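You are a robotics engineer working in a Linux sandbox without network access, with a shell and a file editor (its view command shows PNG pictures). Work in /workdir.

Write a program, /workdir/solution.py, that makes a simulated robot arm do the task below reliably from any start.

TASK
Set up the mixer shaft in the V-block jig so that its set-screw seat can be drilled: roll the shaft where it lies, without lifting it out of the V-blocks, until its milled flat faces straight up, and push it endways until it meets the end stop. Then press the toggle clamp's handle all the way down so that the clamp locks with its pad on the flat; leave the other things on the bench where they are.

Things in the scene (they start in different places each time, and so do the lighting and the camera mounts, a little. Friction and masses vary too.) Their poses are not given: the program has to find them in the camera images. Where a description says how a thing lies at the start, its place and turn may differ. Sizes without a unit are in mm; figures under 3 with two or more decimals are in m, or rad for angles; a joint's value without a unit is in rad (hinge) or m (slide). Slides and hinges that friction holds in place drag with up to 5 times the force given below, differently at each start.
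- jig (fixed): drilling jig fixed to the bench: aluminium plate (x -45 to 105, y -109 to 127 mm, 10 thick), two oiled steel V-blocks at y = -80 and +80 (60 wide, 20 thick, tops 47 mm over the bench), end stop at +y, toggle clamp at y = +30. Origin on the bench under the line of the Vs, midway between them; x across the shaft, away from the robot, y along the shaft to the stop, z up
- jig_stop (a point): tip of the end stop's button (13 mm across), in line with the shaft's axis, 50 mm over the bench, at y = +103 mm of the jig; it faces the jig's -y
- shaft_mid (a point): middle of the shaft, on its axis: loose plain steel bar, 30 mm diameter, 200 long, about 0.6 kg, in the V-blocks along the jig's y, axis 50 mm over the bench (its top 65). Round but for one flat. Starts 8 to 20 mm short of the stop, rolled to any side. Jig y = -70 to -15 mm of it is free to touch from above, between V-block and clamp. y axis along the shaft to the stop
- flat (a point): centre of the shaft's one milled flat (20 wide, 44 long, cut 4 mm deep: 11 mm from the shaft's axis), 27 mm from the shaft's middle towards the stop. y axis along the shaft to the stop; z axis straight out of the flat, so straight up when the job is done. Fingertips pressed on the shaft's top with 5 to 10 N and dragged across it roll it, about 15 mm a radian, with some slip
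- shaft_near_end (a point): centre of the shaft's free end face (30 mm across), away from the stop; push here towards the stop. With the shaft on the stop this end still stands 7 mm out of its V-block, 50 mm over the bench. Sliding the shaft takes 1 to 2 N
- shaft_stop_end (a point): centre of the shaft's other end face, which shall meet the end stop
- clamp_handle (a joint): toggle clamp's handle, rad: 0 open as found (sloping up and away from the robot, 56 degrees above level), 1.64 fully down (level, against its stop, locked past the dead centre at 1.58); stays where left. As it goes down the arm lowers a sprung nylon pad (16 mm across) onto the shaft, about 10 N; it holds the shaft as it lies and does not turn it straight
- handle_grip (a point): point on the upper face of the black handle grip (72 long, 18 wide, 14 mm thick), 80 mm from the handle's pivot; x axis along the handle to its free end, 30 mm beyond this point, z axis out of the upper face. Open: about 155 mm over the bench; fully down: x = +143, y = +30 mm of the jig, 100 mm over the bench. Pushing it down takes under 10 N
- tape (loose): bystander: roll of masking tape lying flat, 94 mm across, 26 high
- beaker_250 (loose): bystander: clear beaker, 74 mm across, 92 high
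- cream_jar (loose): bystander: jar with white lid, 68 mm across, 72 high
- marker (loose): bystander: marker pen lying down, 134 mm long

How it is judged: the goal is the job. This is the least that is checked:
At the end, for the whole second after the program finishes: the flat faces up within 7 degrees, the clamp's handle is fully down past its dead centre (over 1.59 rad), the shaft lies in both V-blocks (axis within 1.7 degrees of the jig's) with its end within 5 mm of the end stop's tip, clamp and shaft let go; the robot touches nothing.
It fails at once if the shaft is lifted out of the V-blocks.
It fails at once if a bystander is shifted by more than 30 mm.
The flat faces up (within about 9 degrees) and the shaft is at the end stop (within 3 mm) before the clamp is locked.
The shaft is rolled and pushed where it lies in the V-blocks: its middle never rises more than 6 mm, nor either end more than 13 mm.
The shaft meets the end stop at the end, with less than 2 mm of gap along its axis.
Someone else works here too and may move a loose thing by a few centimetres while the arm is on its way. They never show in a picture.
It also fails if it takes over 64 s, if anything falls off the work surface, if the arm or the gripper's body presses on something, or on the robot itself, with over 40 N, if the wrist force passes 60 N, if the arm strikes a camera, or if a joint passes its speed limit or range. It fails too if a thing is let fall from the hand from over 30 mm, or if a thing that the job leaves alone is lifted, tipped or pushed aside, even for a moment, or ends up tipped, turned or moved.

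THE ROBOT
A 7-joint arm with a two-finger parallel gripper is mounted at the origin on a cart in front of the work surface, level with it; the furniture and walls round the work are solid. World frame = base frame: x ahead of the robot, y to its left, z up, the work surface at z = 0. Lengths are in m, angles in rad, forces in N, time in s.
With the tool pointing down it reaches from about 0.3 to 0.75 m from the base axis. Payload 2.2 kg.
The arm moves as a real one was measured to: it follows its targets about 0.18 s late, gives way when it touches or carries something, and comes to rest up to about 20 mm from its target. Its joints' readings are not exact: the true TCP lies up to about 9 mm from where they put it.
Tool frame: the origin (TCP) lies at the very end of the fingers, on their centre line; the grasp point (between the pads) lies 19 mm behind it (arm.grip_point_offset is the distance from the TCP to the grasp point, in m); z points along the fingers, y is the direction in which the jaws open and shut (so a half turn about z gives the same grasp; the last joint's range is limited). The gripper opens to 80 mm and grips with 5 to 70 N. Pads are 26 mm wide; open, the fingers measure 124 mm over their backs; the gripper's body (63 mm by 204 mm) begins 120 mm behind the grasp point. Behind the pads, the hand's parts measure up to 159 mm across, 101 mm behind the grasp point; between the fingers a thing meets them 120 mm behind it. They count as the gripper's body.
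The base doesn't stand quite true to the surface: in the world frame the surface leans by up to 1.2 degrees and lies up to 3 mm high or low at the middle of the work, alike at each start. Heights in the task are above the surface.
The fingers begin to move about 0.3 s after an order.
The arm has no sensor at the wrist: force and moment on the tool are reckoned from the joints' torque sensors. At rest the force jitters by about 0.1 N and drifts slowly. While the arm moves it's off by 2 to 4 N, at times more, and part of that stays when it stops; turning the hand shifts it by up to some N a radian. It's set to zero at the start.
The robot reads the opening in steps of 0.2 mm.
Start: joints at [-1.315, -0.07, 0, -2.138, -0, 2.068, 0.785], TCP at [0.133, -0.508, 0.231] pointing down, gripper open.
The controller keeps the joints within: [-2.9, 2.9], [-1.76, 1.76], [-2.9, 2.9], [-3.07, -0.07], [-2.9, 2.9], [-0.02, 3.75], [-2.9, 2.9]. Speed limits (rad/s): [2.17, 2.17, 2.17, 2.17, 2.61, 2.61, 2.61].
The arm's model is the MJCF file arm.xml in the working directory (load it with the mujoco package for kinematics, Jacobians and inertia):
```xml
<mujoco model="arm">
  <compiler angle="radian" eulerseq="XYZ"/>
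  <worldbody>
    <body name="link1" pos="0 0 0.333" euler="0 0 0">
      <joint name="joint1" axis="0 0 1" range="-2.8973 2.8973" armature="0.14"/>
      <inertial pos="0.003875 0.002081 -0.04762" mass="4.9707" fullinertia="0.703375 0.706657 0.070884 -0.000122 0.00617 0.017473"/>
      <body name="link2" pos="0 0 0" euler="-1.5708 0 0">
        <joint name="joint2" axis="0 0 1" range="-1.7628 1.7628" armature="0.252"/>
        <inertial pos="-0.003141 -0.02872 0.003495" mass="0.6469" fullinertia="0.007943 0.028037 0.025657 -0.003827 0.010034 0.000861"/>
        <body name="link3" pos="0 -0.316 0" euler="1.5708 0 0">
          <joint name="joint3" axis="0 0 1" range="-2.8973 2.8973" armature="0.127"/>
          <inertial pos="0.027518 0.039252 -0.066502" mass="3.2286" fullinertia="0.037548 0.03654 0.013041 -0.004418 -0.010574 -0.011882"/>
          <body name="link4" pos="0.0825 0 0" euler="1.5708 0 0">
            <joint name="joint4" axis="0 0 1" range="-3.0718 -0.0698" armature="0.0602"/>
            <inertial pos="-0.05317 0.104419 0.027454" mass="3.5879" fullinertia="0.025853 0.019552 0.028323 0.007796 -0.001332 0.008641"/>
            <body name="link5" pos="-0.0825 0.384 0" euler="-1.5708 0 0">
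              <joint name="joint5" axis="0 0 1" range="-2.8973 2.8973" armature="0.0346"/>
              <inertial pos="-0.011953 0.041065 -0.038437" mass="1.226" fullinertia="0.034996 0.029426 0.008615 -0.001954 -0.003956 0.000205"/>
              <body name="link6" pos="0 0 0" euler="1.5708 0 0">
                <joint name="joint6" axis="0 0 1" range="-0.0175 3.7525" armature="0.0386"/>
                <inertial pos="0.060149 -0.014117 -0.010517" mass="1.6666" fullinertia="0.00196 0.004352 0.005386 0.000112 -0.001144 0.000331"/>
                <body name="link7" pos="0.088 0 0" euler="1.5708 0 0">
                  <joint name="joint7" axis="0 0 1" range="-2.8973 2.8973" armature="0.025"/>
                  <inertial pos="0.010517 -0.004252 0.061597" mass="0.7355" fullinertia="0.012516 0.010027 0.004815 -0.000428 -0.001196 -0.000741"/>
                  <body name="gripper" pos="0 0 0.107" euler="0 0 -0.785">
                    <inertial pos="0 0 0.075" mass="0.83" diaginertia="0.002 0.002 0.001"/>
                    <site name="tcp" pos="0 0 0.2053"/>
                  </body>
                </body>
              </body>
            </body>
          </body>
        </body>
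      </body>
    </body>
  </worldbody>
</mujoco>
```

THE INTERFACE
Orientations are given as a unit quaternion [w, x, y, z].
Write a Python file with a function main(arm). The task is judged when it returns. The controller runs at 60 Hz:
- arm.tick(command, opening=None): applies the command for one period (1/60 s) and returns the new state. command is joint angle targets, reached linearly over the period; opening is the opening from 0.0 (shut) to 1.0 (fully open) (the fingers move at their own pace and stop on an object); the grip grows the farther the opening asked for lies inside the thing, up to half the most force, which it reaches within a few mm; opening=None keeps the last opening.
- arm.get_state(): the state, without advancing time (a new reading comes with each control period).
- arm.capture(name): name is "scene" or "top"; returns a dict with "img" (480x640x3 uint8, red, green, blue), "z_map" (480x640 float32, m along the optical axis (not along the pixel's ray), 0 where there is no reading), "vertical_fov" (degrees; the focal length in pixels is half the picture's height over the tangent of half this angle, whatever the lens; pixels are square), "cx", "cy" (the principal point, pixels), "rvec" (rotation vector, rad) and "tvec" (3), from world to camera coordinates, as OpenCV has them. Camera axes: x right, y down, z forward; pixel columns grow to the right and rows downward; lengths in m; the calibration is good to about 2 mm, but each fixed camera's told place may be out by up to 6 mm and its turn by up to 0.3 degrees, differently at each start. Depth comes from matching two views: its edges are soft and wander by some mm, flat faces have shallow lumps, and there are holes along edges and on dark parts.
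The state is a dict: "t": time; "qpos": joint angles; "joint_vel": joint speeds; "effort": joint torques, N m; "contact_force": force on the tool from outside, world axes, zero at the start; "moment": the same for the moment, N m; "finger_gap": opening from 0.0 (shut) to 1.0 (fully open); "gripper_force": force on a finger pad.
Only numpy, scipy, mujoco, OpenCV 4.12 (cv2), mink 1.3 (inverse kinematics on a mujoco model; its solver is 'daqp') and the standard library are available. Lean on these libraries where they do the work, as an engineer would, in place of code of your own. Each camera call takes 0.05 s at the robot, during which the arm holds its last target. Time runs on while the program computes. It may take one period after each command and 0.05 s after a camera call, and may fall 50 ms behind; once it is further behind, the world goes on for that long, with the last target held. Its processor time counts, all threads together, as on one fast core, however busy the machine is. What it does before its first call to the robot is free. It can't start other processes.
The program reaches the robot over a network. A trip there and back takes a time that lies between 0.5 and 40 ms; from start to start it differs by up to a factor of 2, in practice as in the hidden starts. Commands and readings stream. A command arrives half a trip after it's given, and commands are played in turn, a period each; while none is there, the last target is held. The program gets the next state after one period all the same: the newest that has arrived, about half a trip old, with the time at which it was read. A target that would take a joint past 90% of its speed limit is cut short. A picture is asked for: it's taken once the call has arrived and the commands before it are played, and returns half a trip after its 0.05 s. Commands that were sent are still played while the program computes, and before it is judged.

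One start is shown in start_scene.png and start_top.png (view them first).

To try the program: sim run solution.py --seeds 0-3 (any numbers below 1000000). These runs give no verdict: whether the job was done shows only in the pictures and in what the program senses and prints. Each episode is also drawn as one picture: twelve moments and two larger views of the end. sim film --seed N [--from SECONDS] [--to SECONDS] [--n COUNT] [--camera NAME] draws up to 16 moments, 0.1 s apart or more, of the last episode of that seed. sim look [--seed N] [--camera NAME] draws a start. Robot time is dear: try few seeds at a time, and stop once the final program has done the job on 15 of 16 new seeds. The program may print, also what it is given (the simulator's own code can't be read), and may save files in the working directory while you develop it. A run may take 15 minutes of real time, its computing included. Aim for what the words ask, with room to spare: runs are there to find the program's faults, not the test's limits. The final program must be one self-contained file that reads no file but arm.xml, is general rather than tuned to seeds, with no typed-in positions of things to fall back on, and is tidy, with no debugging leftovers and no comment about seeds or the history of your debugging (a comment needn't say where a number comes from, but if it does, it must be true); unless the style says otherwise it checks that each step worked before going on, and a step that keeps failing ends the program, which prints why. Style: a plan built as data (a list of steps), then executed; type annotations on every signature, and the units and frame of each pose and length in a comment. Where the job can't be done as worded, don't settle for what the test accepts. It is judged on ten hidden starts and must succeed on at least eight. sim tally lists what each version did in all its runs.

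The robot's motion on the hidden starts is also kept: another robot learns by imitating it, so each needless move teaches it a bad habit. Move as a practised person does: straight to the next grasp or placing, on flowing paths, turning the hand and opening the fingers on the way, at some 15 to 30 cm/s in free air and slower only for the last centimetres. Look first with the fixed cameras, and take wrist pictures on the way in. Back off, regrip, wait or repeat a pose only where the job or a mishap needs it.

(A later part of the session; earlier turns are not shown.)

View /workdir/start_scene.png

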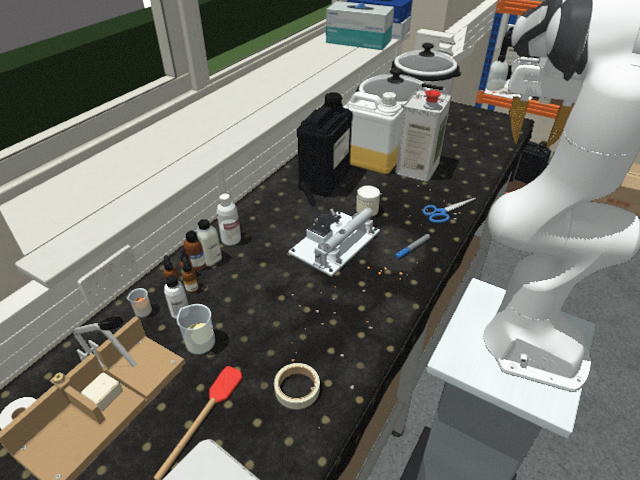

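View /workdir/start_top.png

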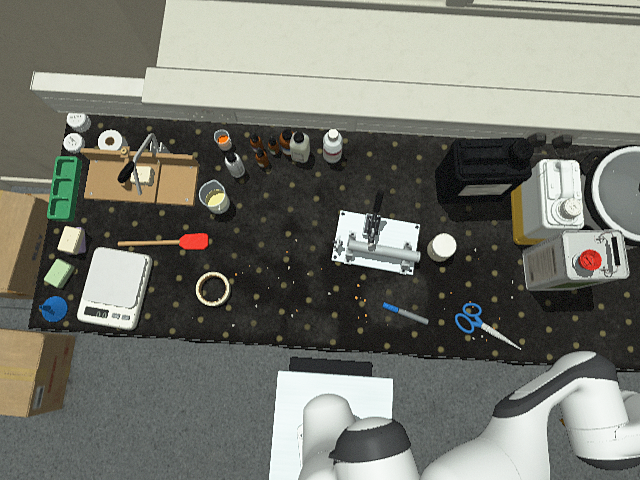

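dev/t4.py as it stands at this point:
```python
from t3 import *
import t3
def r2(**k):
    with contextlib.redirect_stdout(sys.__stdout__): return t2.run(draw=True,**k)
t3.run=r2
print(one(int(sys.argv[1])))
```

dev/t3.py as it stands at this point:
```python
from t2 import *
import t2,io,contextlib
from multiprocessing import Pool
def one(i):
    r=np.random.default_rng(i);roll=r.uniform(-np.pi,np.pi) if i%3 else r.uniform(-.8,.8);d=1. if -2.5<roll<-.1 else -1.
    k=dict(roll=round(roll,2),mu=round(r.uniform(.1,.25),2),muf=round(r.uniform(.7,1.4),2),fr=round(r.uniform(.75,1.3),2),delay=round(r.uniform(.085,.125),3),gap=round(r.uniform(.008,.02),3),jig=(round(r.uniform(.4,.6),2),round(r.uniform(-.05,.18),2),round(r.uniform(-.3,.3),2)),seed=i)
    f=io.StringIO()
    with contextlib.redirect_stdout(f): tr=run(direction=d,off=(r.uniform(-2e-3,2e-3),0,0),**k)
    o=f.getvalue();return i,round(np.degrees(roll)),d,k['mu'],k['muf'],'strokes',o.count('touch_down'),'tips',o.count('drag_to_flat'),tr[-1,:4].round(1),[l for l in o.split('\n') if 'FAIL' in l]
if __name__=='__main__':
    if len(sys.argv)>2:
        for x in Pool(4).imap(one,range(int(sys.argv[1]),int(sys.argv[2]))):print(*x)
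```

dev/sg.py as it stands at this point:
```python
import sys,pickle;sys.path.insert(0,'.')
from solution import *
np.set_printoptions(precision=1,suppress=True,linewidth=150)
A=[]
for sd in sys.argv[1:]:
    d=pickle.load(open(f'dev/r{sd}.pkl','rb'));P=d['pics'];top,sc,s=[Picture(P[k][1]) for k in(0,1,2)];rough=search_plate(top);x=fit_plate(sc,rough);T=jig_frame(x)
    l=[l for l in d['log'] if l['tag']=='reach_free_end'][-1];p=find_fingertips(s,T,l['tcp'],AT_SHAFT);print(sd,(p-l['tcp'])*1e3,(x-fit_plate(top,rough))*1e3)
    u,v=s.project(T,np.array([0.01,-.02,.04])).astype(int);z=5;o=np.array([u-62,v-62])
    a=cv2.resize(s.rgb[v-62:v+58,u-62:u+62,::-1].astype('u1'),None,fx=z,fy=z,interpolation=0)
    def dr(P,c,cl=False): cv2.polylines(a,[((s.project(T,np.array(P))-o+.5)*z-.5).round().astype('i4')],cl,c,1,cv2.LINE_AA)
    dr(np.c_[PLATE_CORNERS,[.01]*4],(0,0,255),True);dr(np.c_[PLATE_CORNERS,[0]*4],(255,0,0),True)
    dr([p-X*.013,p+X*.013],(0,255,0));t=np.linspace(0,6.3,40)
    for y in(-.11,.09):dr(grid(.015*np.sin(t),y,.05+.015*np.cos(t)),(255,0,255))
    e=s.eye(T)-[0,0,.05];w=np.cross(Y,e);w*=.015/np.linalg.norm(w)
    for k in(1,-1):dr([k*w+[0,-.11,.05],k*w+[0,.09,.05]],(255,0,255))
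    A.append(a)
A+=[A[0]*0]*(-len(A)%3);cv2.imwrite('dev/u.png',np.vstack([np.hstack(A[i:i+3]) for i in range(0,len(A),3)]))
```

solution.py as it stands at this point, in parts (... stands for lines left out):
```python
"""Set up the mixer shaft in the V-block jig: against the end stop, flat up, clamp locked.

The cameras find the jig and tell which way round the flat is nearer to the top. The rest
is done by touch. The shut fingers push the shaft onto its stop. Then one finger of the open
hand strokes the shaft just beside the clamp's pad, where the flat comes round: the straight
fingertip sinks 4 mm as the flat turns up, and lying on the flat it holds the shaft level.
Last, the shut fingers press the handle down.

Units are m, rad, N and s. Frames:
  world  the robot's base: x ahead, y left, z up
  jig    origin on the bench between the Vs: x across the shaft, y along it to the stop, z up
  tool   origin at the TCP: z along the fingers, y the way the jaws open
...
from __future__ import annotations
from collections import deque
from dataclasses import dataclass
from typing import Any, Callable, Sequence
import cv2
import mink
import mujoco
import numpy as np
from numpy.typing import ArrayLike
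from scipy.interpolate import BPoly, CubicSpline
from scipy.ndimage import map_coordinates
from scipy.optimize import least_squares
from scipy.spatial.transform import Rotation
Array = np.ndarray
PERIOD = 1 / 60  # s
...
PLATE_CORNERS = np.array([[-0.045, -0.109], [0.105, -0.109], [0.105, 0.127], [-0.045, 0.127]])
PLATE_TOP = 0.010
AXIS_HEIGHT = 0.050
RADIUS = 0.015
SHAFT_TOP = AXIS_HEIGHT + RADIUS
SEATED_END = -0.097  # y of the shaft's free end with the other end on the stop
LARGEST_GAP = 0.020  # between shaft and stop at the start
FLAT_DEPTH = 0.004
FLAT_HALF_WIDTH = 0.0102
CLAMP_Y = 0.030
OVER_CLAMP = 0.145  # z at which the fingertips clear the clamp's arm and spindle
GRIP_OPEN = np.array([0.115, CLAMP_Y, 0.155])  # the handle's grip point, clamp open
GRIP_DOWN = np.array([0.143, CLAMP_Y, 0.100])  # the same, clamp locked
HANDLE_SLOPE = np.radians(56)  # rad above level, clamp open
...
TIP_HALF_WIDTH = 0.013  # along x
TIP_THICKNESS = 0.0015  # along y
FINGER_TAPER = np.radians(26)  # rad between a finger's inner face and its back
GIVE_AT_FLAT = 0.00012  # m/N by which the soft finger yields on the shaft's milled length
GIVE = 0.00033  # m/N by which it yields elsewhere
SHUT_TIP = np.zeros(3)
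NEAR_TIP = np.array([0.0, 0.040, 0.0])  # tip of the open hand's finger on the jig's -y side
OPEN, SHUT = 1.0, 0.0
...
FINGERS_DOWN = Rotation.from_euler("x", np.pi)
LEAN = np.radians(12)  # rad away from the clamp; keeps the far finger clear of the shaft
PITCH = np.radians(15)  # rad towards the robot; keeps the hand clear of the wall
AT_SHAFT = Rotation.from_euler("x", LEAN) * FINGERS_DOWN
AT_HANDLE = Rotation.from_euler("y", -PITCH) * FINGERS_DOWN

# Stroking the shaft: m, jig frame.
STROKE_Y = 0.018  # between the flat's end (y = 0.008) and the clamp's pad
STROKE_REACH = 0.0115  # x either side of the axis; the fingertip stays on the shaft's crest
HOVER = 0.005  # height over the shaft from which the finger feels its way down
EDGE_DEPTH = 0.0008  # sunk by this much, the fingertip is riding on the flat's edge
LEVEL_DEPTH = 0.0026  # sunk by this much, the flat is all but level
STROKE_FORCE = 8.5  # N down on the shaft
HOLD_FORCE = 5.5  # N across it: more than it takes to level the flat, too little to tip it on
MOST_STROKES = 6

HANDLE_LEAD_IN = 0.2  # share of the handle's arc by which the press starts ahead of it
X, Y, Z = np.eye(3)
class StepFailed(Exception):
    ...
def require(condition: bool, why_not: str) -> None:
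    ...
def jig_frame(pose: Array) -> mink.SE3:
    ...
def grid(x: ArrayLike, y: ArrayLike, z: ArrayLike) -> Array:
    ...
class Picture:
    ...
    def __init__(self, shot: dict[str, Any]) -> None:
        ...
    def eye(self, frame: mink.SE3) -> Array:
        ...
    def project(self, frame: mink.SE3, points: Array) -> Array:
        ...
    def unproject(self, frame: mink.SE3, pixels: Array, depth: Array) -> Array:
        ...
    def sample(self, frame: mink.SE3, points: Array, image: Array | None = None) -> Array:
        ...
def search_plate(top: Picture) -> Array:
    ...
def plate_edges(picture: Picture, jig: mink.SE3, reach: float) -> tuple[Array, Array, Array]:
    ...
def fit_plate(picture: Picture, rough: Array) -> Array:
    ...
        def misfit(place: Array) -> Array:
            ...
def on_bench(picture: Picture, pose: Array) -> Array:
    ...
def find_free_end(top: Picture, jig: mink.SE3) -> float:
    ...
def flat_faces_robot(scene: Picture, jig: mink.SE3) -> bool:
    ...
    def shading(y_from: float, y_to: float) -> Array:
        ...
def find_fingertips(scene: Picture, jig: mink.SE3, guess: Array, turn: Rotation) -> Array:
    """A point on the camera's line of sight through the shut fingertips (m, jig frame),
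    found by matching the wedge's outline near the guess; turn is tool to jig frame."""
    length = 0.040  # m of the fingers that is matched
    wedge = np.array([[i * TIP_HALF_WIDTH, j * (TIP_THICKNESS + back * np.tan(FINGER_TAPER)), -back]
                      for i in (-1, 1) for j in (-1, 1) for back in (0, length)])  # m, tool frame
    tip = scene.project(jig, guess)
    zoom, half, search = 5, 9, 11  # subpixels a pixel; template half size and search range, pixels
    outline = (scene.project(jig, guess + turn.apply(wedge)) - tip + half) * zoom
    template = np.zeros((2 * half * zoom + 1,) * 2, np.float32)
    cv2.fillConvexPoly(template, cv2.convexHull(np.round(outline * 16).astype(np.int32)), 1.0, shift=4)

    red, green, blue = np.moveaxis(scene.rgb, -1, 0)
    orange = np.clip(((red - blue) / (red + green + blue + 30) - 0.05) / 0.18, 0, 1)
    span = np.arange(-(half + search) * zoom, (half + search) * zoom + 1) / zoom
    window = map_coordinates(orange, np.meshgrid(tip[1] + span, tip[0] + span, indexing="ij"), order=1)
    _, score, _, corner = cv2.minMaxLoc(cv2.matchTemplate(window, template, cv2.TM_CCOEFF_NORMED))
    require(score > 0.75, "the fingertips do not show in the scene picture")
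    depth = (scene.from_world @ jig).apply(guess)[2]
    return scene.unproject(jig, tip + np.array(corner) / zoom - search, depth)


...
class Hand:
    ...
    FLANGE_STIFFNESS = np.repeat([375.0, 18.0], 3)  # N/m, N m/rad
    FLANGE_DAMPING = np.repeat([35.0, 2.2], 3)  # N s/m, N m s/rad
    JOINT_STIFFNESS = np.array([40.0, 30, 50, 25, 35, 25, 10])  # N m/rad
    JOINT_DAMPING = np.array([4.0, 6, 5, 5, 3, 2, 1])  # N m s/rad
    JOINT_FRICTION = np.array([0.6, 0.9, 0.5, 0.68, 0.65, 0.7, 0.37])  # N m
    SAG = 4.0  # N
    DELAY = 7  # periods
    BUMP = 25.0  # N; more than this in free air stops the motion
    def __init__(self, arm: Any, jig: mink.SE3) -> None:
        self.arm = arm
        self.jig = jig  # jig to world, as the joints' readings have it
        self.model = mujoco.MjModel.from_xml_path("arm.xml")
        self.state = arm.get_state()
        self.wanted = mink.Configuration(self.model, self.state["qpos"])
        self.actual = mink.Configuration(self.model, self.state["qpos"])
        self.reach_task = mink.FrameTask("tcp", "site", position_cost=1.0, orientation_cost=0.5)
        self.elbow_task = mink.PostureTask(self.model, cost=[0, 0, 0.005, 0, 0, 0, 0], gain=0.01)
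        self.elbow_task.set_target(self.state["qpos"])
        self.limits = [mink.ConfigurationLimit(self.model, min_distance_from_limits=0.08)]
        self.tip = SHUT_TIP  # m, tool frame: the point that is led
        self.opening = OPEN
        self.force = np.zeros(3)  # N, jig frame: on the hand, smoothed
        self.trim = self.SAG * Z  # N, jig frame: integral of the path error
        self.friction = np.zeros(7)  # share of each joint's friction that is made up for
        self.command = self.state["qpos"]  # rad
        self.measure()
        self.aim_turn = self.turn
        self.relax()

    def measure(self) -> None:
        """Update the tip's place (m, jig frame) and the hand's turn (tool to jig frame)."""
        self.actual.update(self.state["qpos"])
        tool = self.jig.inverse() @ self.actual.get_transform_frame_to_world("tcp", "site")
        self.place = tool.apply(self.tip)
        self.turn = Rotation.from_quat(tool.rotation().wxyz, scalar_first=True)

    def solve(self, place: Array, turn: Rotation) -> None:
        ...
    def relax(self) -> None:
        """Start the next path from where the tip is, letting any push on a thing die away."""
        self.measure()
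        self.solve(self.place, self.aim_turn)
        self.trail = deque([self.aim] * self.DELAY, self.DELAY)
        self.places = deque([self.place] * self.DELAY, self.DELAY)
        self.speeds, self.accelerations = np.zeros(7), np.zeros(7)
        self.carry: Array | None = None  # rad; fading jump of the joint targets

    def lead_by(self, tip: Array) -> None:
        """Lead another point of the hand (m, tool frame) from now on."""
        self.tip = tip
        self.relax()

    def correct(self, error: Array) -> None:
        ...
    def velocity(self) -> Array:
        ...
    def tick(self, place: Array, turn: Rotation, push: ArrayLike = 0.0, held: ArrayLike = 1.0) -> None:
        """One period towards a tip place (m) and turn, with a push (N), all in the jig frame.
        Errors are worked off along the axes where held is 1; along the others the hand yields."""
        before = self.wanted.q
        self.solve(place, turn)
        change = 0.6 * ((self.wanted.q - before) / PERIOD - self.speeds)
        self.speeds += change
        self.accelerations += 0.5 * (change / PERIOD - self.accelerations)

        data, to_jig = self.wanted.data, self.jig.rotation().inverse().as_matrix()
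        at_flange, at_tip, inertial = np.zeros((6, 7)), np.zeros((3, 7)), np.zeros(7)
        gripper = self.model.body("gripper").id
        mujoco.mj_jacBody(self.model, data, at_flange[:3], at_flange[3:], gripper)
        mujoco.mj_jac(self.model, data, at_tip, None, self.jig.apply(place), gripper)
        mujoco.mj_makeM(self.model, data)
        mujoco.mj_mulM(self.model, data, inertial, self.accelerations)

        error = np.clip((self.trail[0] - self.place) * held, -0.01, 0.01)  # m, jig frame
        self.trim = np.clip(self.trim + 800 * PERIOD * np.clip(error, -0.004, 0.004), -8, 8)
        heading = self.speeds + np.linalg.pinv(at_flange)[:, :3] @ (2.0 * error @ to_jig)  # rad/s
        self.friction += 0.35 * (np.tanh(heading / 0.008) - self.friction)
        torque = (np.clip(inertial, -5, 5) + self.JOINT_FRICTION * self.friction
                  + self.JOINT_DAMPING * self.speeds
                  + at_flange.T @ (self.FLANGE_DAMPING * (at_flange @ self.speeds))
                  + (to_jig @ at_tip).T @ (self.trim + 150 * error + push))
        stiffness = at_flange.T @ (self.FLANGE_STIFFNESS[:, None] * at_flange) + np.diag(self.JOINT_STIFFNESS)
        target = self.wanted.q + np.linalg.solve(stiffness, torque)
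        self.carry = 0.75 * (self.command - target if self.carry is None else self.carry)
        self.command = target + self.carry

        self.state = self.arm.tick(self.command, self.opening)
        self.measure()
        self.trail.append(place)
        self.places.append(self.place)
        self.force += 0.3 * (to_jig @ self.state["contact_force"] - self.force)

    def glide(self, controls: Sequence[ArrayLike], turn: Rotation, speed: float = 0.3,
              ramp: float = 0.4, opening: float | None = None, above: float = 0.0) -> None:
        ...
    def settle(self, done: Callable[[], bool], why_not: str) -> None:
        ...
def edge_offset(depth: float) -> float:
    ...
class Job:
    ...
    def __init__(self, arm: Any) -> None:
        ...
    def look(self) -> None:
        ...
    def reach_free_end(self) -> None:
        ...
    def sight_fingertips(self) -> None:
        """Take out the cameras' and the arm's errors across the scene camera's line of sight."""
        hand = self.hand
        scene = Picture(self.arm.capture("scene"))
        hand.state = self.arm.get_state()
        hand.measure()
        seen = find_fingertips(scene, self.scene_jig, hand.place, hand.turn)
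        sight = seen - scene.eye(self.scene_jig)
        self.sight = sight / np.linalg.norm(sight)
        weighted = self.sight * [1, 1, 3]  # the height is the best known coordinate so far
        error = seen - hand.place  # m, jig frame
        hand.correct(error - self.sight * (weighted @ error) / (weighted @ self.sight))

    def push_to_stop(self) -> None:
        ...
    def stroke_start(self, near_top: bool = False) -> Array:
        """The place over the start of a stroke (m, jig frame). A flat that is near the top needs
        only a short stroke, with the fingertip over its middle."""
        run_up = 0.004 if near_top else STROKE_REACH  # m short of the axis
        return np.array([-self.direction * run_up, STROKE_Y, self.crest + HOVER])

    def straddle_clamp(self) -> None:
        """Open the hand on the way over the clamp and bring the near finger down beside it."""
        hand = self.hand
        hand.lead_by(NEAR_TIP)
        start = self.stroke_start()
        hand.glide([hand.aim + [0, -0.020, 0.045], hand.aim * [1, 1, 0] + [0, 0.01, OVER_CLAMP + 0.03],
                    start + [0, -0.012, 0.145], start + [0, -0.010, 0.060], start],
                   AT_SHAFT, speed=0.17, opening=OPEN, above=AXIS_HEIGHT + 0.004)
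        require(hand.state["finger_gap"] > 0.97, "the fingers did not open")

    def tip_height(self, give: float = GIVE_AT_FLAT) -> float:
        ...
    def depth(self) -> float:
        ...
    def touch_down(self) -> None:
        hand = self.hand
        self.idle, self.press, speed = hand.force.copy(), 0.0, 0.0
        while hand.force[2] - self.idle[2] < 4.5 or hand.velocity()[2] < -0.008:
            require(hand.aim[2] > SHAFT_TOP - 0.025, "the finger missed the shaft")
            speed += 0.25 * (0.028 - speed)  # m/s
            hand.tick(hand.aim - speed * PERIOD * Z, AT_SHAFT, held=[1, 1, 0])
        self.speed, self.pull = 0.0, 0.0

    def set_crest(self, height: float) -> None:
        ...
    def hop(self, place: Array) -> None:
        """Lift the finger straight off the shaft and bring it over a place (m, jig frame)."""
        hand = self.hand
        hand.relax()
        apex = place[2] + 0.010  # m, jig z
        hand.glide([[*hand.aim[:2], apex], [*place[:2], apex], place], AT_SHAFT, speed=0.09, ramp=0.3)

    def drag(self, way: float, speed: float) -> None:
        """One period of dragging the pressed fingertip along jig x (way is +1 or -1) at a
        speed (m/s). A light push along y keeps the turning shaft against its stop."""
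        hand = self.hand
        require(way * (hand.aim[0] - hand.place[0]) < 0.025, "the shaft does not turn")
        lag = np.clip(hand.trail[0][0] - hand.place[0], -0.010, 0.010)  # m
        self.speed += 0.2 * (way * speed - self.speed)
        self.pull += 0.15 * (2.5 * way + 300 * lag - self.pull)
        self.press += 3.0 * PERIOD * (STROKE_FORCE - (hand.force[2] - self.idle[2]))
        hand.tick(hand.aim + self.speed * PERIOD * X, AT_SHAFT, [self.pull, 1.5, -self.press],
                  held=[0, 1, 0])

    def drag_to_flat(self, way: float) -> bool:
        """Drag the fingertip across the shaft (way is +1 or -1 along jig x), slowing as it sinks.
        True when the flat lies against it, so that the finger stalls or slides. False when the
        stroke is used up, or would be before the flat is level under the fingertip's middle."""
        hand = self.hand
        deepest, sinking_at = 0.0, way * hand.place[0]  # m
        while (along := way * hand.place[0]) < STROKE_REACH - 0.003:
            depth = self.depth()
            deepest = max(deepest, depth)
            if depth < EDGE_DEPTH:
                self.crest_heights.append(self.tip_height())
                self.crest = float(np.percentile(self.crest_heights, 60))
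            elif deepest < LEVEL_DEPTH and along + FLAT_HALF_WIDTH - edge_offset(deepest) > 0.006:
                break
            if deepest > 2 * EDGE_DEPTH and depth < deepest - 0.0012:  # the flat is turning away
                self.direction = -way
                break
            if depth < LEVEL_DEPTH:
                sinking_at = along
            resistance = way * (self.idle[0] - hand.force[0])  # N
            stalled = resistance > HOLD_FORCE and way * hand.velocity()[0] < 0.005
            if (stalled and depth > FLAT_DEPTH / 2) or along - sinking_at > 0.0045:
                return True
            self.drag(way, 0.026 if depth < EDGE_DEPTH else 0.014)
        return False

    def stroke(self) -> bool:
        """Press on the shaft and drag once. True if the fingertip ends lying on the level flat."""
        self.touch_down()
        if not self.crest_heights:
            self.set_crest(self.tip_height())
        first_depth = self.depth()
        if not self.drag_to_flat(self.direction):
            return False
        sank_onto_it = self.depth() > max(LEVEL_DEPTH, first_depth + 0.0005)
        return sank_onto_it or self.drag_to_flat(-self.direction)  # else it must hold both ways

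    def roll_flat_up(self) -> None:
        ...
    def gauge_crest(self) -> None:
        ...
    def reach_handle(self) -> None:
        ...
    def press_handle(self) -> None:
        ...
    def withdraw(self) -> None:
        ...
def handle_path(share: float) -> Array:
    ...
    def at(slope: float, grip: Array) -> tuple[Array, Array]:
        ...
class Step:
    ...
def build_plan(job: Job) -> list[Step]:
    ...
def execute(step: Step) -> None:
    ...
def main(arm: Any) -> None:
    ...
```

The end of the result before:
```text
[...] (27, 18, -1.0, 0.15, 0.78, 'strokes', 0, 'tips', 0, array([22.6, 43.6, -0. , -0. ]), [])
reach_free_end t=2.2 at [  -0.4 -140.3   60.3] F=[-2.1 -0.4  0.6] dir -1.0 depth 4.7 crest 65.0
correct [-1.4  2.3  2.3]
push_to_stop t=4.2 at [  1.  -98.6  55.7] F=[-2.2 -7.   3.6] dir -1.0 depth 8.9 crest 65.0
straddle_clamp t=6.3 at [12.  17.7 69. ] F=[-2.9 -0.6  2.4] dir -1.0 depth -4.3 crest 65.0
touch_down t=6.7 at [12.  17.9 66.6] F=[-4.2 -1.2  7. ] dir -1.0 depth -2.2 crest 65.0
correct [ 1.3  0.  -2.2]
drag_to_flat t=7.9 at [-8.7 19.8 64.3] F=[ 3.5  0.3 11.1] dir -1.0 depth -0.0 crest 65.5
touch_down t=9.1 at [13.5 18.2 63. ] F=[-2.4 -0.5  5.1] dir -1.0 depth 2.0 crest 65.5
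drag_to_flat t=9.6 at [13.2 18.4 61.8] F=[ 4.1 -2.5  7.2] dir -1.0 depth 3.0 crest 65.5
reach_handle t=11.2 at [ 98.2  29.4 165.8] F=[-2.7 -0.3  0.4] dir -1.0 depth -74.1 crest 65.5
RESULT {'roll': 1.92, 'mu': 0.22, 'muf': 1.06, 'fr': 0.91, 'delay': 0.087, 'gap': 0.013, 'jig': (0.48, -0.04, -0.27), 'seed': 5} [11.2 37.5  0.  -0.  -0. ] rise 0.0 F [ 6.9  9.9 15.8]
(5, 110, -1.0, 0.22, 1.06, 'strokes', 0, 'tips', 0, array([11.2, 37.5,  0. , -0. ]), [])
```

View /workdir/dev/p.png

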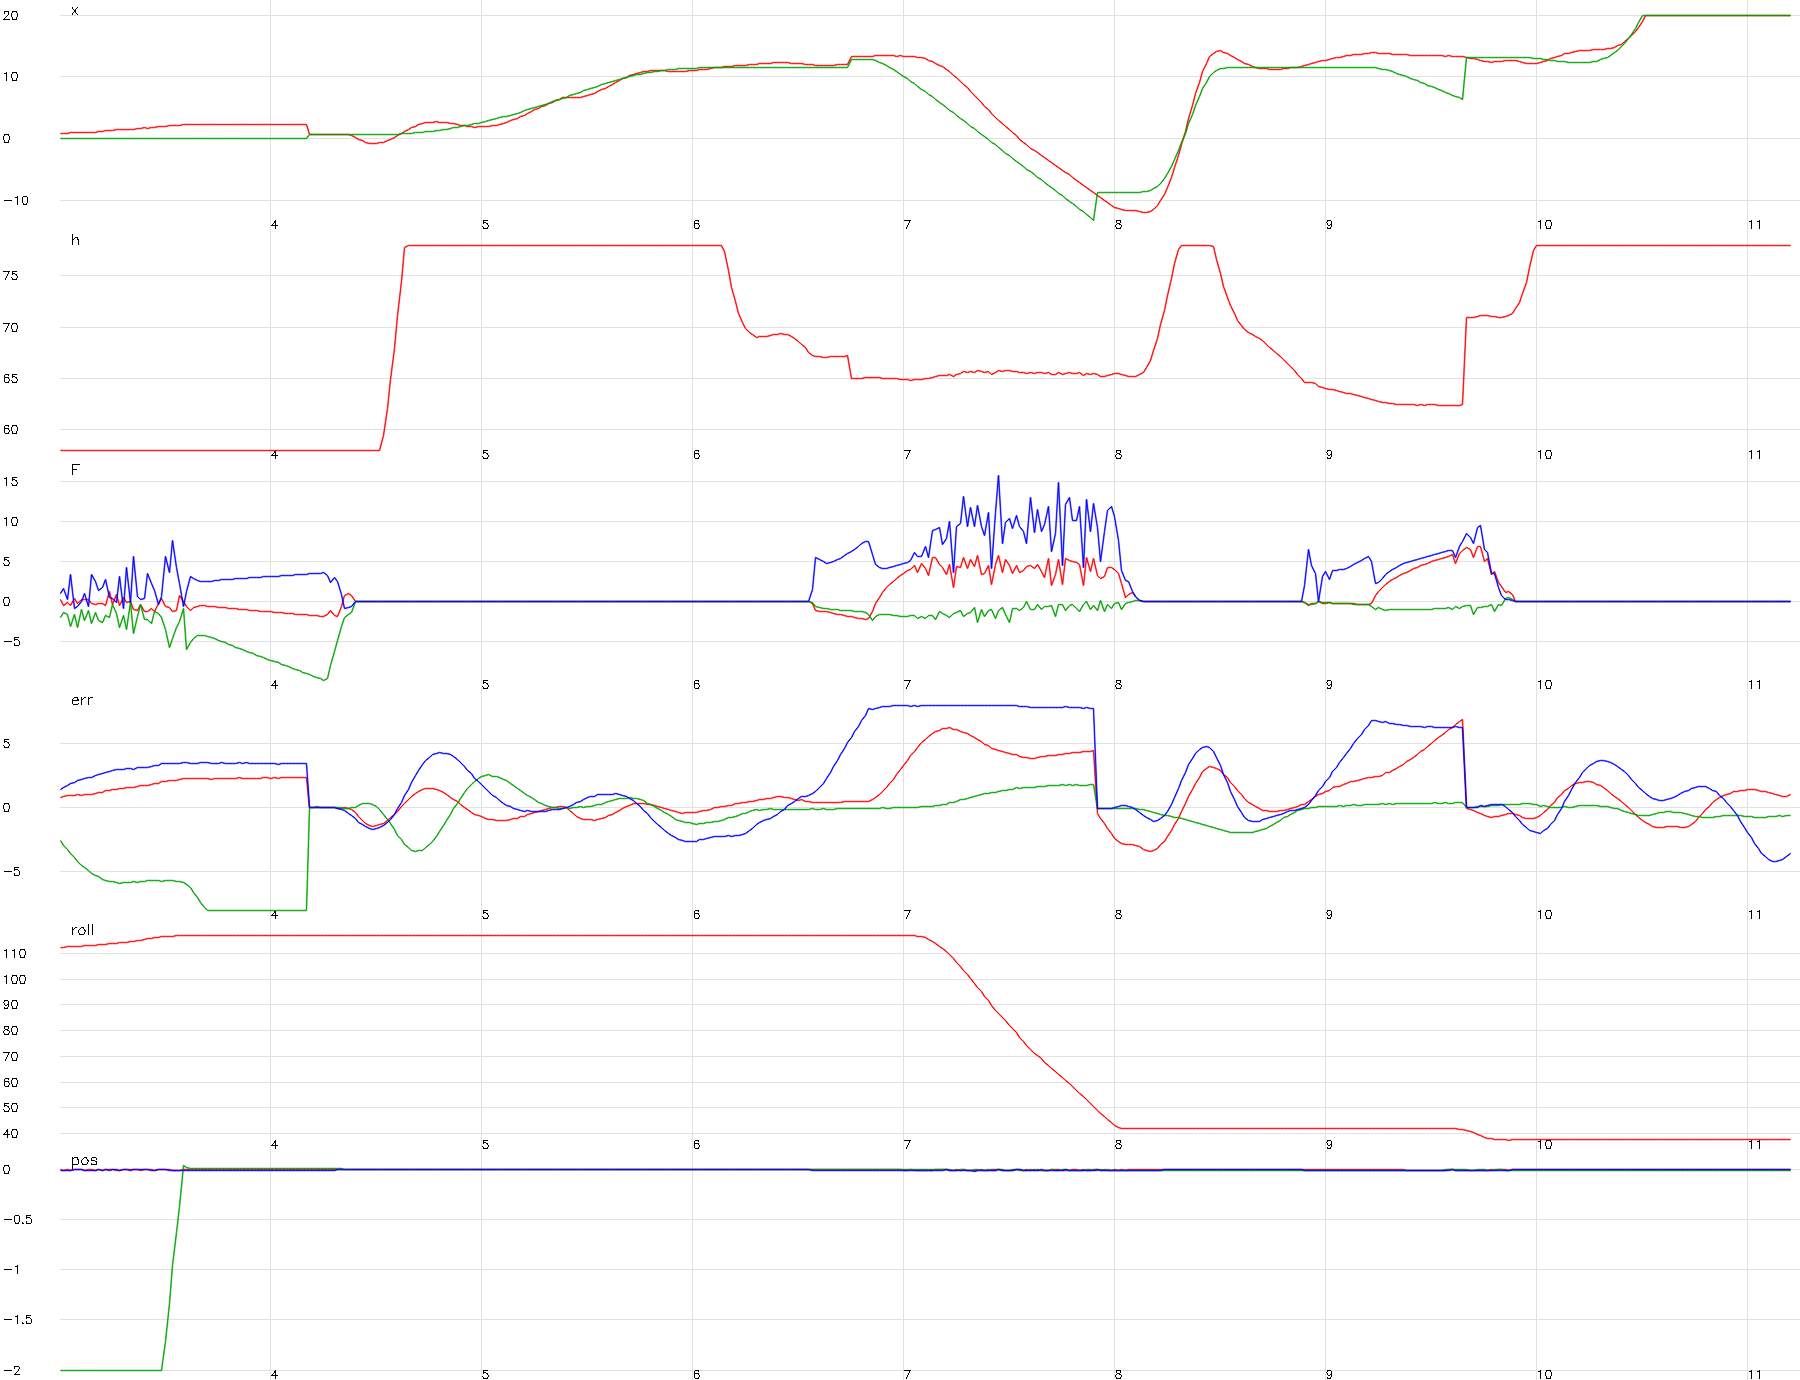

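```bash
cd /workdir; python - <<'E'
s=open('solution.py').read()
def rep(a,b):
    global s
    assert s.count(a)==1,a
    s=s.replace(a,b)
rep("STROKE_REACH = 0.0115  # x either side of the axis; the fingertip stays on the shaft's crest\n",
"""FULL_RUN_UP = 0.0105  # a stroke begins this far short of the axis, along x
SHORT_RUN_UP = 0.003  # the same for the stroke that finishes a flat already near the top
STROKE_END = 0.0085  # it ends this far past the axis, with the fingertip still on the crest
CENTRED = 0.006  # within this of the axis, the fingertip spans the flat
""")
rep("run_up = 0.004 if near_top else STROKE_REACH  # m short of the axis","run_up = SHORT_RUN_UP if near_top else FULL_RUN_UP")
rep("STROKE_REACH - 0.003","STROKE_END")
rep("edge_offset(deepest) > 0.006","edge_offset(deepest) > CENTRED")
rep("""        sank_onto_it = self.depth() > max(LEVEL_DEPTH, first_depth + 0.0005)
        return sank_onto_it or self.drag_to_flat(-self.direction)  # else it must hold both ways
""","""        along = self.direction * self.hand.place[0]  # m past the axis
        if along < -CENTRED:  # the fingertip's corner alone may be caught on a sloping flat
            return False
        sank_onto_it = along < CENTRED and self.depth() > max(LEVEL_DEPTH, first_depth + 0.0005)
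        return sank_onto_it or self.drag_to_flat(-self.direction)  # else it must hold both ways
""")
rep("self.drag(way, 0.026 if depth < EDGE_DEPTH else 0.014)","self.drag(way, 0.026 if depth < EDGE_DEPTH else 0.018)")
rep("        hand.state = self.arm.get_state()\n        hand.measure()\n","        hand.measure(self.arm.get_state())\n")
rep('''    def measure(self) -> None:
        """Update the tip's place (m, jig frame) and the hand's turn (tool to jig frame)."""
        self.actual.update(self.state["qpos"])''','''    def measure(self, state: dict[str, Any]) -> None:
        """Take in a state: the tip's place (m, jig frame) and the hand's turn (tool to jig frame)."""
        self.state = state
        self.actual.update(state["qpos"])''')
rep("        self.measure()\n        self.aim_turn","        self.measure(self.state)\n        self.aim_turn")
rep("        self.measure()\n        self.solve","        self.solve")
rep("        self.tip = tip\n","        self.tip = tip\n        self.measure(self.state)\n")
rep("        self.state = self.arm.tick(self.command, self.opening)\n        self.measure()\n","        self.measure(self.arm.tick(self.command, self.opening))\n")
rep("the straight\nfingertip sinks 4 mm as the flat turns up","the straight\nfingertip sinks as the flat turns up")
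open('solution.py','w').write(s)
s=open('dev/t3.py').read()
rep("roll=r.uniform(-np.pi,np.pi) if i%3 else r.uniform(-.8,.8)","roll=r.uniform(.6,np.pi)*r.choice([-1,1])")
rep("r.uniform(-2e-3,2e-3)","r.uniform(-2.5e-3,2.5e-3)")
open('dev/t3.py','w').write(s)
E
sed -i 's/    require(score > 0.75/    print("score",round(score,2));require(score > 0.75/' /dev/null 2>/dev/null
export OMP_NUM_THREADS=1; python dev/t3.py 100 260 > dev/loc.txt; python - <<'E'
import re,numpy as np
R=[]
for l in open('dev/loc.txt'):
    v=[float(x) for x in re.search(r'\[(.*?)\]',l).group(1).split()];n=int(l.split()[6]);R.append([n,*v])
    if abs(v[1])>3 or v[2]**2+v[3]**2>.5 or 'FAIL' in l or n>4: print(l.strip())
R=np.array(R);print(len(R),np.bincount(R[:,0].astype(int)),R[:,2].std())
E
sed 's/    require(score > 0.75/    print("score",round(score,2));require(score > 0.75/' solution.py > dev/sol2.py; sed 's/from solution/from sol2/' dev/sg.py > dev/sg2.py; python dev/sg2.py 0 1 2 3 4 5 7 | grep score
```

```text
113 45 -1.0 0.12 1.13 strokes 1 tips 1 [ 9.5 -1.1 -0.  -0.9] []
138 118 -1.0 0.18 1.36 strokes 2 tips 2 [11.7 -3.3 -0.  -0.2] []
153 171 -1.0 0.12 1.3 strokes 7 tips 6 [22.   1.2 -0.   0. ] []
183 173 -1.0 0.2 0.76 strokes 5 tips 6 [17.8 -0.2  0.   0. ] []
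209 76 -1.0 0.2 0.71 strokes 2 tips 3 [12.5  3.3  0.  -0. ] []
214 -48 1.0 0.11 1.33 strokes 5 tips 5 [18.1 21.9 -0.   0. ] []
241 -66 1.0 0.21 1.0 strokes 2 tips 3 [11.8 -3.3  0.  -0. ] []
160 [ 0 21 52 60 24  2  0  1] 1.9482648530166529
score 0.97
score 0.95
score 0.96
score 0.96
score 0.96
score 0.95
score 0.96
```

```bash
cd /workdir; python dev/t4.py 153; python dev/t4.py 214
```

View /workdir/dev/p.png

```text
reach_free_end t=3.0 at [   3.  -135.5   59. ] F=[-1.8  0.3 -1.2] dir -1.0 depth 6.1 crest 65.0
correct [-1.4  2.3  2.3]
push_to_stop t=4.6 at [ -0.2 -99.2  53.1] F=[-2.1 -6.5  4.2] dir -1.0 depth 11.4 crest 65.0
straddle_clamp t=6.7 at [10.7 19.1 66.5] F=[-1.8 -2.2  5.4] dir -1.0 depth -2.2 crest 65.0
touch_down t=7.8 at [22.1 19.5 58.4] F=[ 4.5 -0.7  8.1] dir -1.0 depth 7.0 crest 65.0
roll the flat up: the finger missed the shaft; trying again
touch_down t=9.2 at [ 0.4 -5.2 67. ] F=[-4.9 -1.8  5.3] dir -1.0 depth -2.6 crest 65.0
correct [ 2.2  0.  -3.5]
touch_down t=10.4 at [ 3.4 18.5 63.3] F=[-2.6 -0.1  4.7] dir -1.0 depth 1.1 crest 65.0
drag_to_flat t=11.1 at [-8.7 19.7 63.3] F=[-2.5  0.1  9.1] dir -1.0 depth -0.1 crest 64.4
touch_down t=12.4 at [10.4 18.6 63.3] F=[-2.8 -3.2  5.5] dir -1.0 depth 0.6 crest 64.4
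drag_to_flat t=13.4 at [-8.7 19.4 63. ] F=[ 2.2 -1.5 11.4] dir -1.0 depth -0.1 crest 64.2
touch_down t=14.5 at [10.6 18.7 63.3] F=[-3.3 -2.2  4.3] dir -1.0 depth 0.2 crest 64.2
drag_to_flat t=15.5 at [-9.2 19.5 62.8] F=[-2.2  1.4  6.9] dir -1.0 depth 0.5 crest 64.3
touch_down t=16.9 at [12.  19.  59.3] F=[-3.  -1.7  4.5] dir -1.0 depth 4.4 crest 64.3
drag_to_flat t=17.4 at [11.5 19.2 59.6] F=[ 2.3 -1.9  6.4] dir -1.0 depth 4.1 crest 64.3
touch_down t=18.7 at [ 3.6 17.3 59.5] F=[-2.3 -1.5  5.7] dir -1.0 depth 4.1 crest 64.3
drag_to_flat t=19.2 at [ 3.2 17.6 59.4] F=[ 3.  -2.1  6.1] dir -1.0 depth 4.1 crest 64.3
drag_to_flat t=20.4 at [ 3.6 18.1 59.1] F=[-8.2 -1.5  9.4] dir -1.0 depth 4.1 crest 64.3
reach_handle t=22.0 at [100.7  29.7 167.4] F=[-1.2  1.3  0.8] dir -1.0 depth -75.8 crest 64.3
RESULT {'roll': np.float64(2.98), 'mu': 0.12, 'muf': 1.3, 'fr': 0.96, 'delay': 0.123, 'gap': 0.013, 'jig': (0.52, 0.16, -0.3), 'seed': 153} [22.   1.2 -0.   0.  -0. ] rise 1.1 F [10.1  8.2 14.3]
(153, 171, -1.0, 0.12, 1.3, 'strokes', 0, 'tips', 0, array([22. ,  1.2, -0. ,  0. ]), [])
reach_free_end t=2.4 at [   1.5 -144.    57.4] F=[-1.6  1.   0.5] dir 1.0 depth 7.5 crest 65.0
correct [-1.5  2.4  2.4]
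push_to_stop t=4.2 at [  1.1 -99.3  53.1] F=[-3.3 -5.5  1.3] dir 1.0 depth 11.7 crest 65.0
straddle_clamp t=6.3 at [-11.4  18.7  67.7] F=[-2.2 -0.3  1.5] dir 1.0 depth -2.8 crest 65.0
touch_down t=7.1 at [-2.8 18.9 62.5] F=[-4.2 -1.4 17.9] dir 1.0 depth 0.5 crest 65.0
correct [-0.3  0.   0.5]
drag_to_flat t=8.5 at [ 9.9 19.3 68.4] F=[-7.5 -0.6  6.4] dir 1.0 depth -4.2 crest 64.7
touch_down t=9.4 at [-13.2  16.2  66.5] F=[-4.8 -1.9  8.5] dir 1.0 depth -2.6 crest 64.7
drag_to_flat t=10.4 at [ 8.7 18.9 67. ] F=[-4.3 -1.9  8.7] dir 1.0 depth -0.4 crest 67.4
touch_down t=11.4 at [-10.9  17.2  67.4] F=[-4.4  0.   3.9] dir 1.0 depth -0.6 crest 67.4
drag_to_flat t=12.3 at [ 8.7 18.6 67.4] F=[-2.7 -0.1  8.2] dir 1.0 depth -0.3 crest 68.1
touch_down t=13.4 at [-10.3  17.3  67.4] F=[-3.4  0.2  5.3] dir 1.0 depth 0.1 crest 68.1
drag_to_flat t=14.3 at [ 8.8 18.6 67.4] F=[-4.6 -0.7  8.3] dir 1.0 depth 0.0 crest 68.2
touch_down t=15.4 at [-10.5  17.3  67.4] F=[-4.1  0.4  6.2] dir 1.0 depth 0.1 crest 68.2
drag_to_flat t=16.6 at [ 5.4 18.7 63.1] F=[-8.  -1.  10.2] dir 1.0 depth 3.9 crest 68.3
reach_handle t=18.1 at [ 98.7  30.  168.2] F=[-0.2  0.4 -0.4] dir 1.0 depth -73.1 crest 68.3
RESULT {'roll': np.float64(-0.84), 'mu': 0.11, 'muf': 1.33, 'fr': 1.01, 'delay': 0.118, 'gap': 0.02, 'jig': (0.4, 0.05, 0.12), 'seed': 214} [18.1 21.9 -0.   0.  -0. ] rise 0.2 F [18.1  7.5 21.2]
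(214, -48, 1.0, 0.11, 1.33, 'strokes', 0, 'tips', 0, array([18.1, 21.9, -0. ,  0. ]), [])
```

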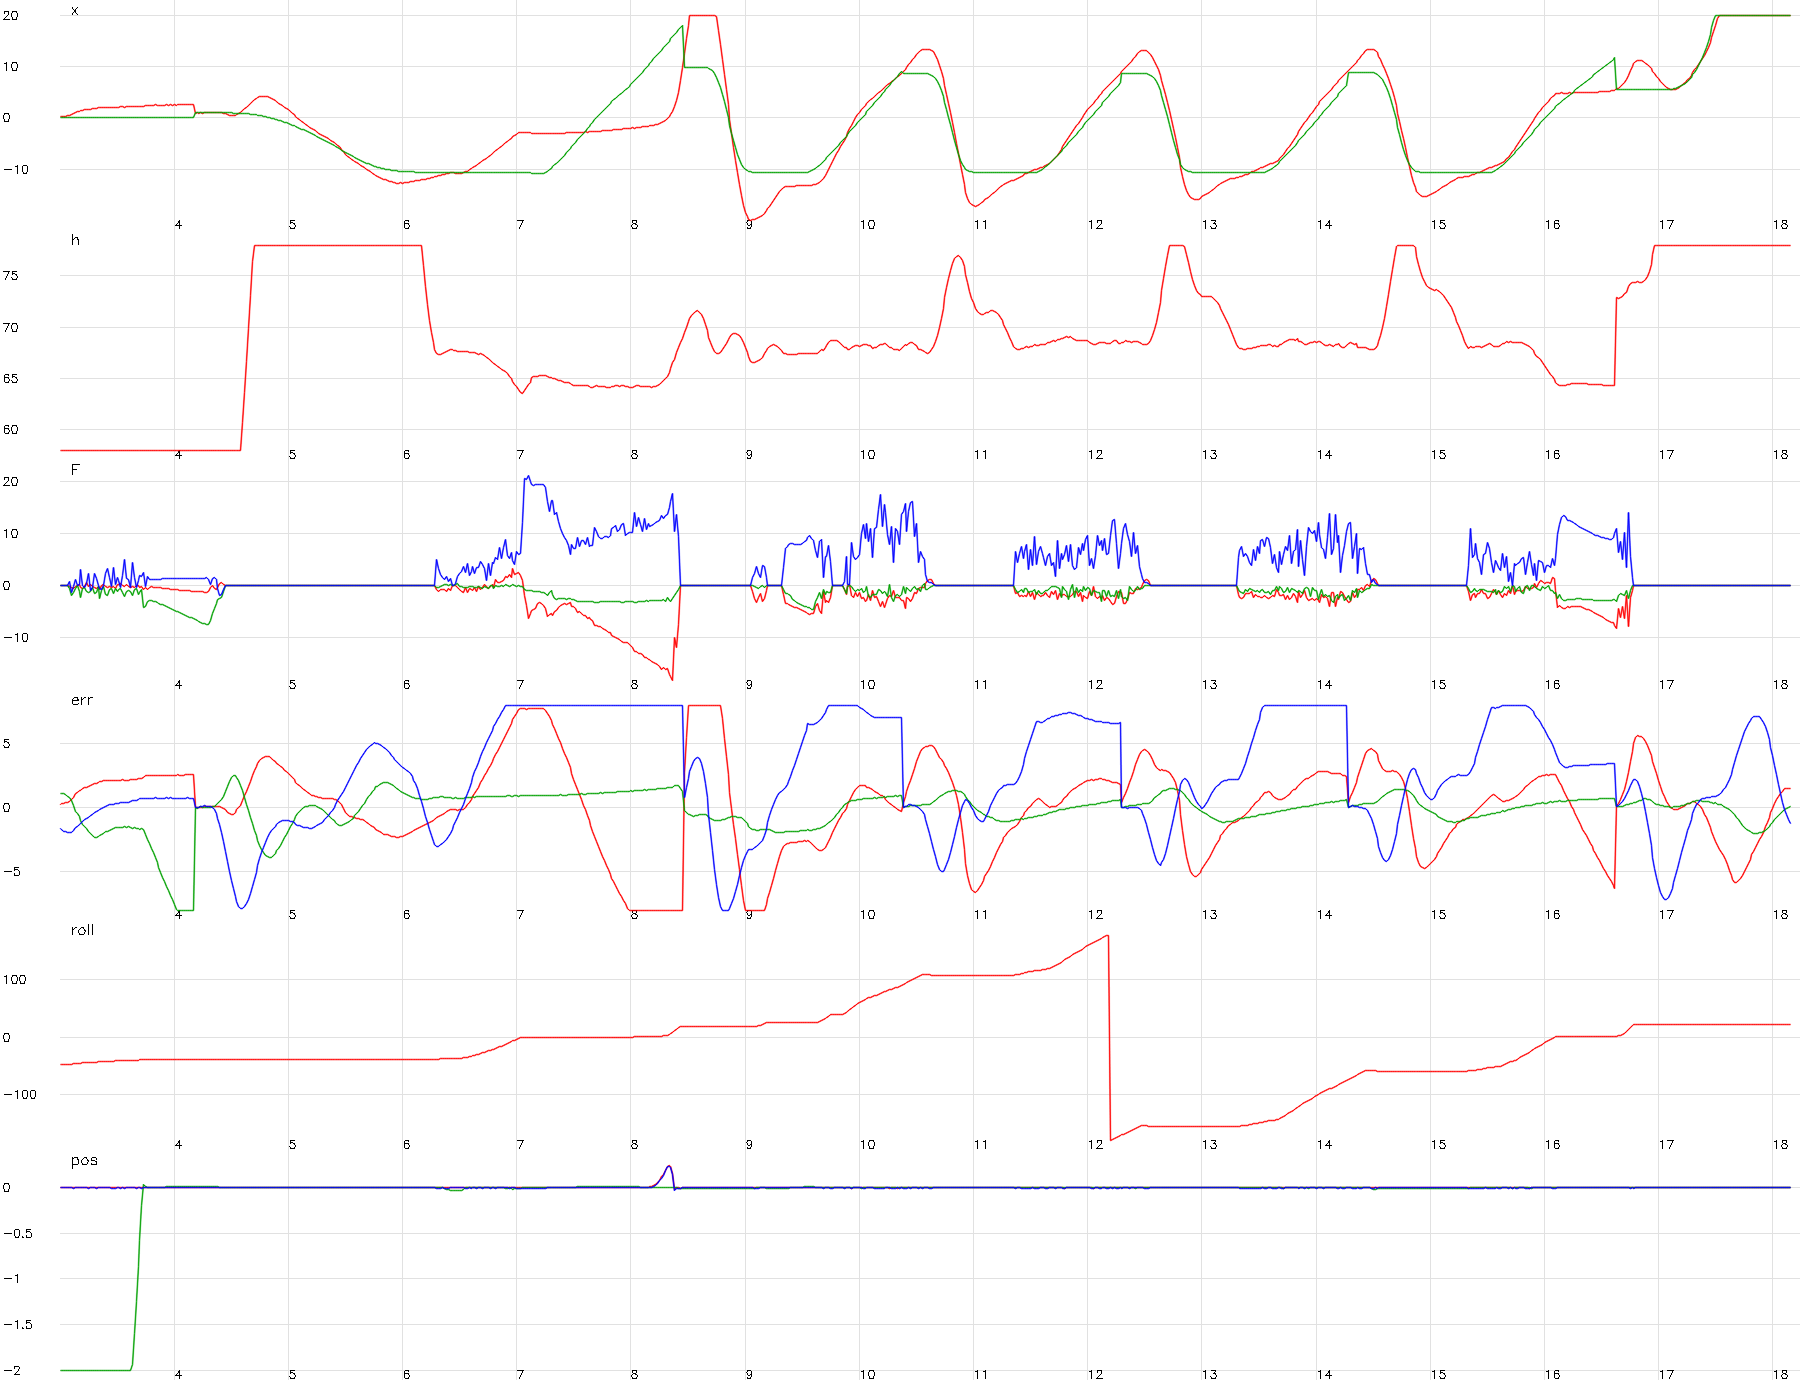

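```bash
cd /workdir; python - <<'E'
s=open('solution.py').read()
def rep(a,b):
    global s
    assert s.count(a)==1,a
    s=s.replace(a,b)
rep('''        """Start the next path from where the tip is, letting any push on a thing die away."""
        self.solve(self.place, self.aim_turn)
''','''        """Start the next path where the tip is coming to rest, letting any push die away."""
        self.solve(self.place + self.velocity() * self.DELAY * PERIOD, self.aim_turn)
''')
rep("        self.aim_turn = self.turn\n","        self.aim_turn = self.turn\n        self.places = deque([self.place], self.DELAY)  # m, jig frame: where the tip has just been\n")
rep("self.trail = deque([self.aim] * self.DELAY, self.DELAY)","self.trail = deque([self.aim] * self.DELAY, self.DELAY)  # m, jig frame: the latest aims")
rep("start = self.stroke_start()","start = self.stroke_start() + 0.003 * Z  # m, jig frame; the crest has not been felt yet")
rep("""        while hand.force[2] - self.idle[2] < 4.5 or hand.velocity()[2] < -0.008:
""","""        while hand.force[2] - self.idle[2] < (4.5 if hand.velocity()[2] > -0.008 else 7.0):
""")
a=s.index("    def drag(self, way");b=s.index("    def drag_to_flat")
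s=s[:a]+'''    def resistance(self, way: float) -> float:
        """The force (N) that opposes dragging this way (+1 or -1 along jig x)."""
        return float(way * (self.idle[0] - self.hand.force[0]))

    def drag(self, speed: float) -> None:
        """One period of dragging the pressed fingertip at a speed (m/s along jig x).
        A light push along y keeps the turning shaft against its stop."""
        hand = self.hand
        lag = np.clip(hand.trail[0][0] - hand.place[0], -0.010, 0.010)  # m
        self.speed += 0.2 * (speed - self.speed)
        self.pull += 0.15 * (2.5 * np.sign(speed) + 300 * lag - self.pull)
        self.press += 3.0 * PERIOD * (STROKE_FORCE - (hand.force[2] - self.idle[2]))
        hand.tick(hand.aim + self.speed * PERIOD * X, AT_SHAFT, [self.pull, 1.5, -self.press],
                  held=[0, 1, 0])

    def ease_off(self) -> None:
        """Stop pulling sideways while still pressing, so that lifting off can't tip the flat."""
        hand = self.hand
        self.speed = 0.0
        for _ in range(round(0.25 / PERIOD)):
            self.pull *= 0.75
            hand.tick(hand.aim + 0.2 * (hand.place - hand.aim) * X, AT_SHAFT,
                      [self.pull, 1.5, -self.press], held=[0, 1, 0])

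'''+s[b:]
rep("""            resistance = way * (self.idle[0] - hand.force[0])  # N
            stalled = resistance > HOLD_FORCE""","""            stalled = self.resistance(way) > HOLD_FORCE""")
rep("            self.drag(way, 0.026 if depth < EDGE_DEPTH else 0.018)","""            require(self.resistance(way) < 2 * HOLD_FORCE and way * hand.aim[0] - along < 0.025,
                    "the shaft does not turn")
            self.drag(way * (0.026 if depth < EDGE_DEPTH else 0.018))""")
rep("""        return sank_onto_it or self.drag_to_flat(-self.direction)  # else it must hold both ways
""","""        if not (sank_onto_it or self.drag_to_flat(-self.direction)):  # else it must hold both ways
            return False
        self.ease_off()
        return self.depth() > FLAT_DEPTH / 2
""")
open('solution.py','w').write(s)
E
cat > dev/sum.py <<'E'
import re,numpy as np
R=[]
for l in open('dev/loc.txt'):
    v=[float(x) for x in re.search(r'\[(.*?)\]',l).group(1).split()];n=int(l.split()[6]);R.append([n,*v])
    if abs(v[1])>3 or v[2]**2+v[3]**2>.5 or 'FAIL' in l or n>4: print(l.strip())
R=np.array(R);print(len(R),np.bincount(R[:,0].astype(int)),R[:,2].std())
E
export OMP_NUM_THREADS=1; python dev/t3.py 100 340 > dev/loc.txt; python dev/sum.py
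```

```text
100 -156 -1.0 0.14 0.73 strokes 4 tips 5 [17.8 15.1 -0.   0. ] []
125 -158 -1.0 0.16 0.83 strokes 5 tips 6 [19.  -0.3  0.   0. ] []
161 103 -1.0 0.14 0.88 strokes 3 tips 4 [14.5  6.2  0.  -0. ] []
194 -160 -1.0 0.14 1.04 strokes 5 tips 6 [18.6  0.1  0.   0. ] []
208 173 -1.0 0.13 1.08 strokes 4 tips 5 [17.2 17.7  0.   0. ] []
235 107 -1.0 0.11 0.77 strokes 3 tips 4 [15.4  3.8 -0.  -0. ] []
256 139 -1.0 0.25 1.03 strokes 4 tips 5 [16.8  4.5 -0.  -0. ] []
283 143 -1.0 0.17 0.7 strokes 3 tips 4 [15.2  6.3 -0.  -0. ] []
240 [ 0 22 88 96 32  2] 1.6854506074044415
```

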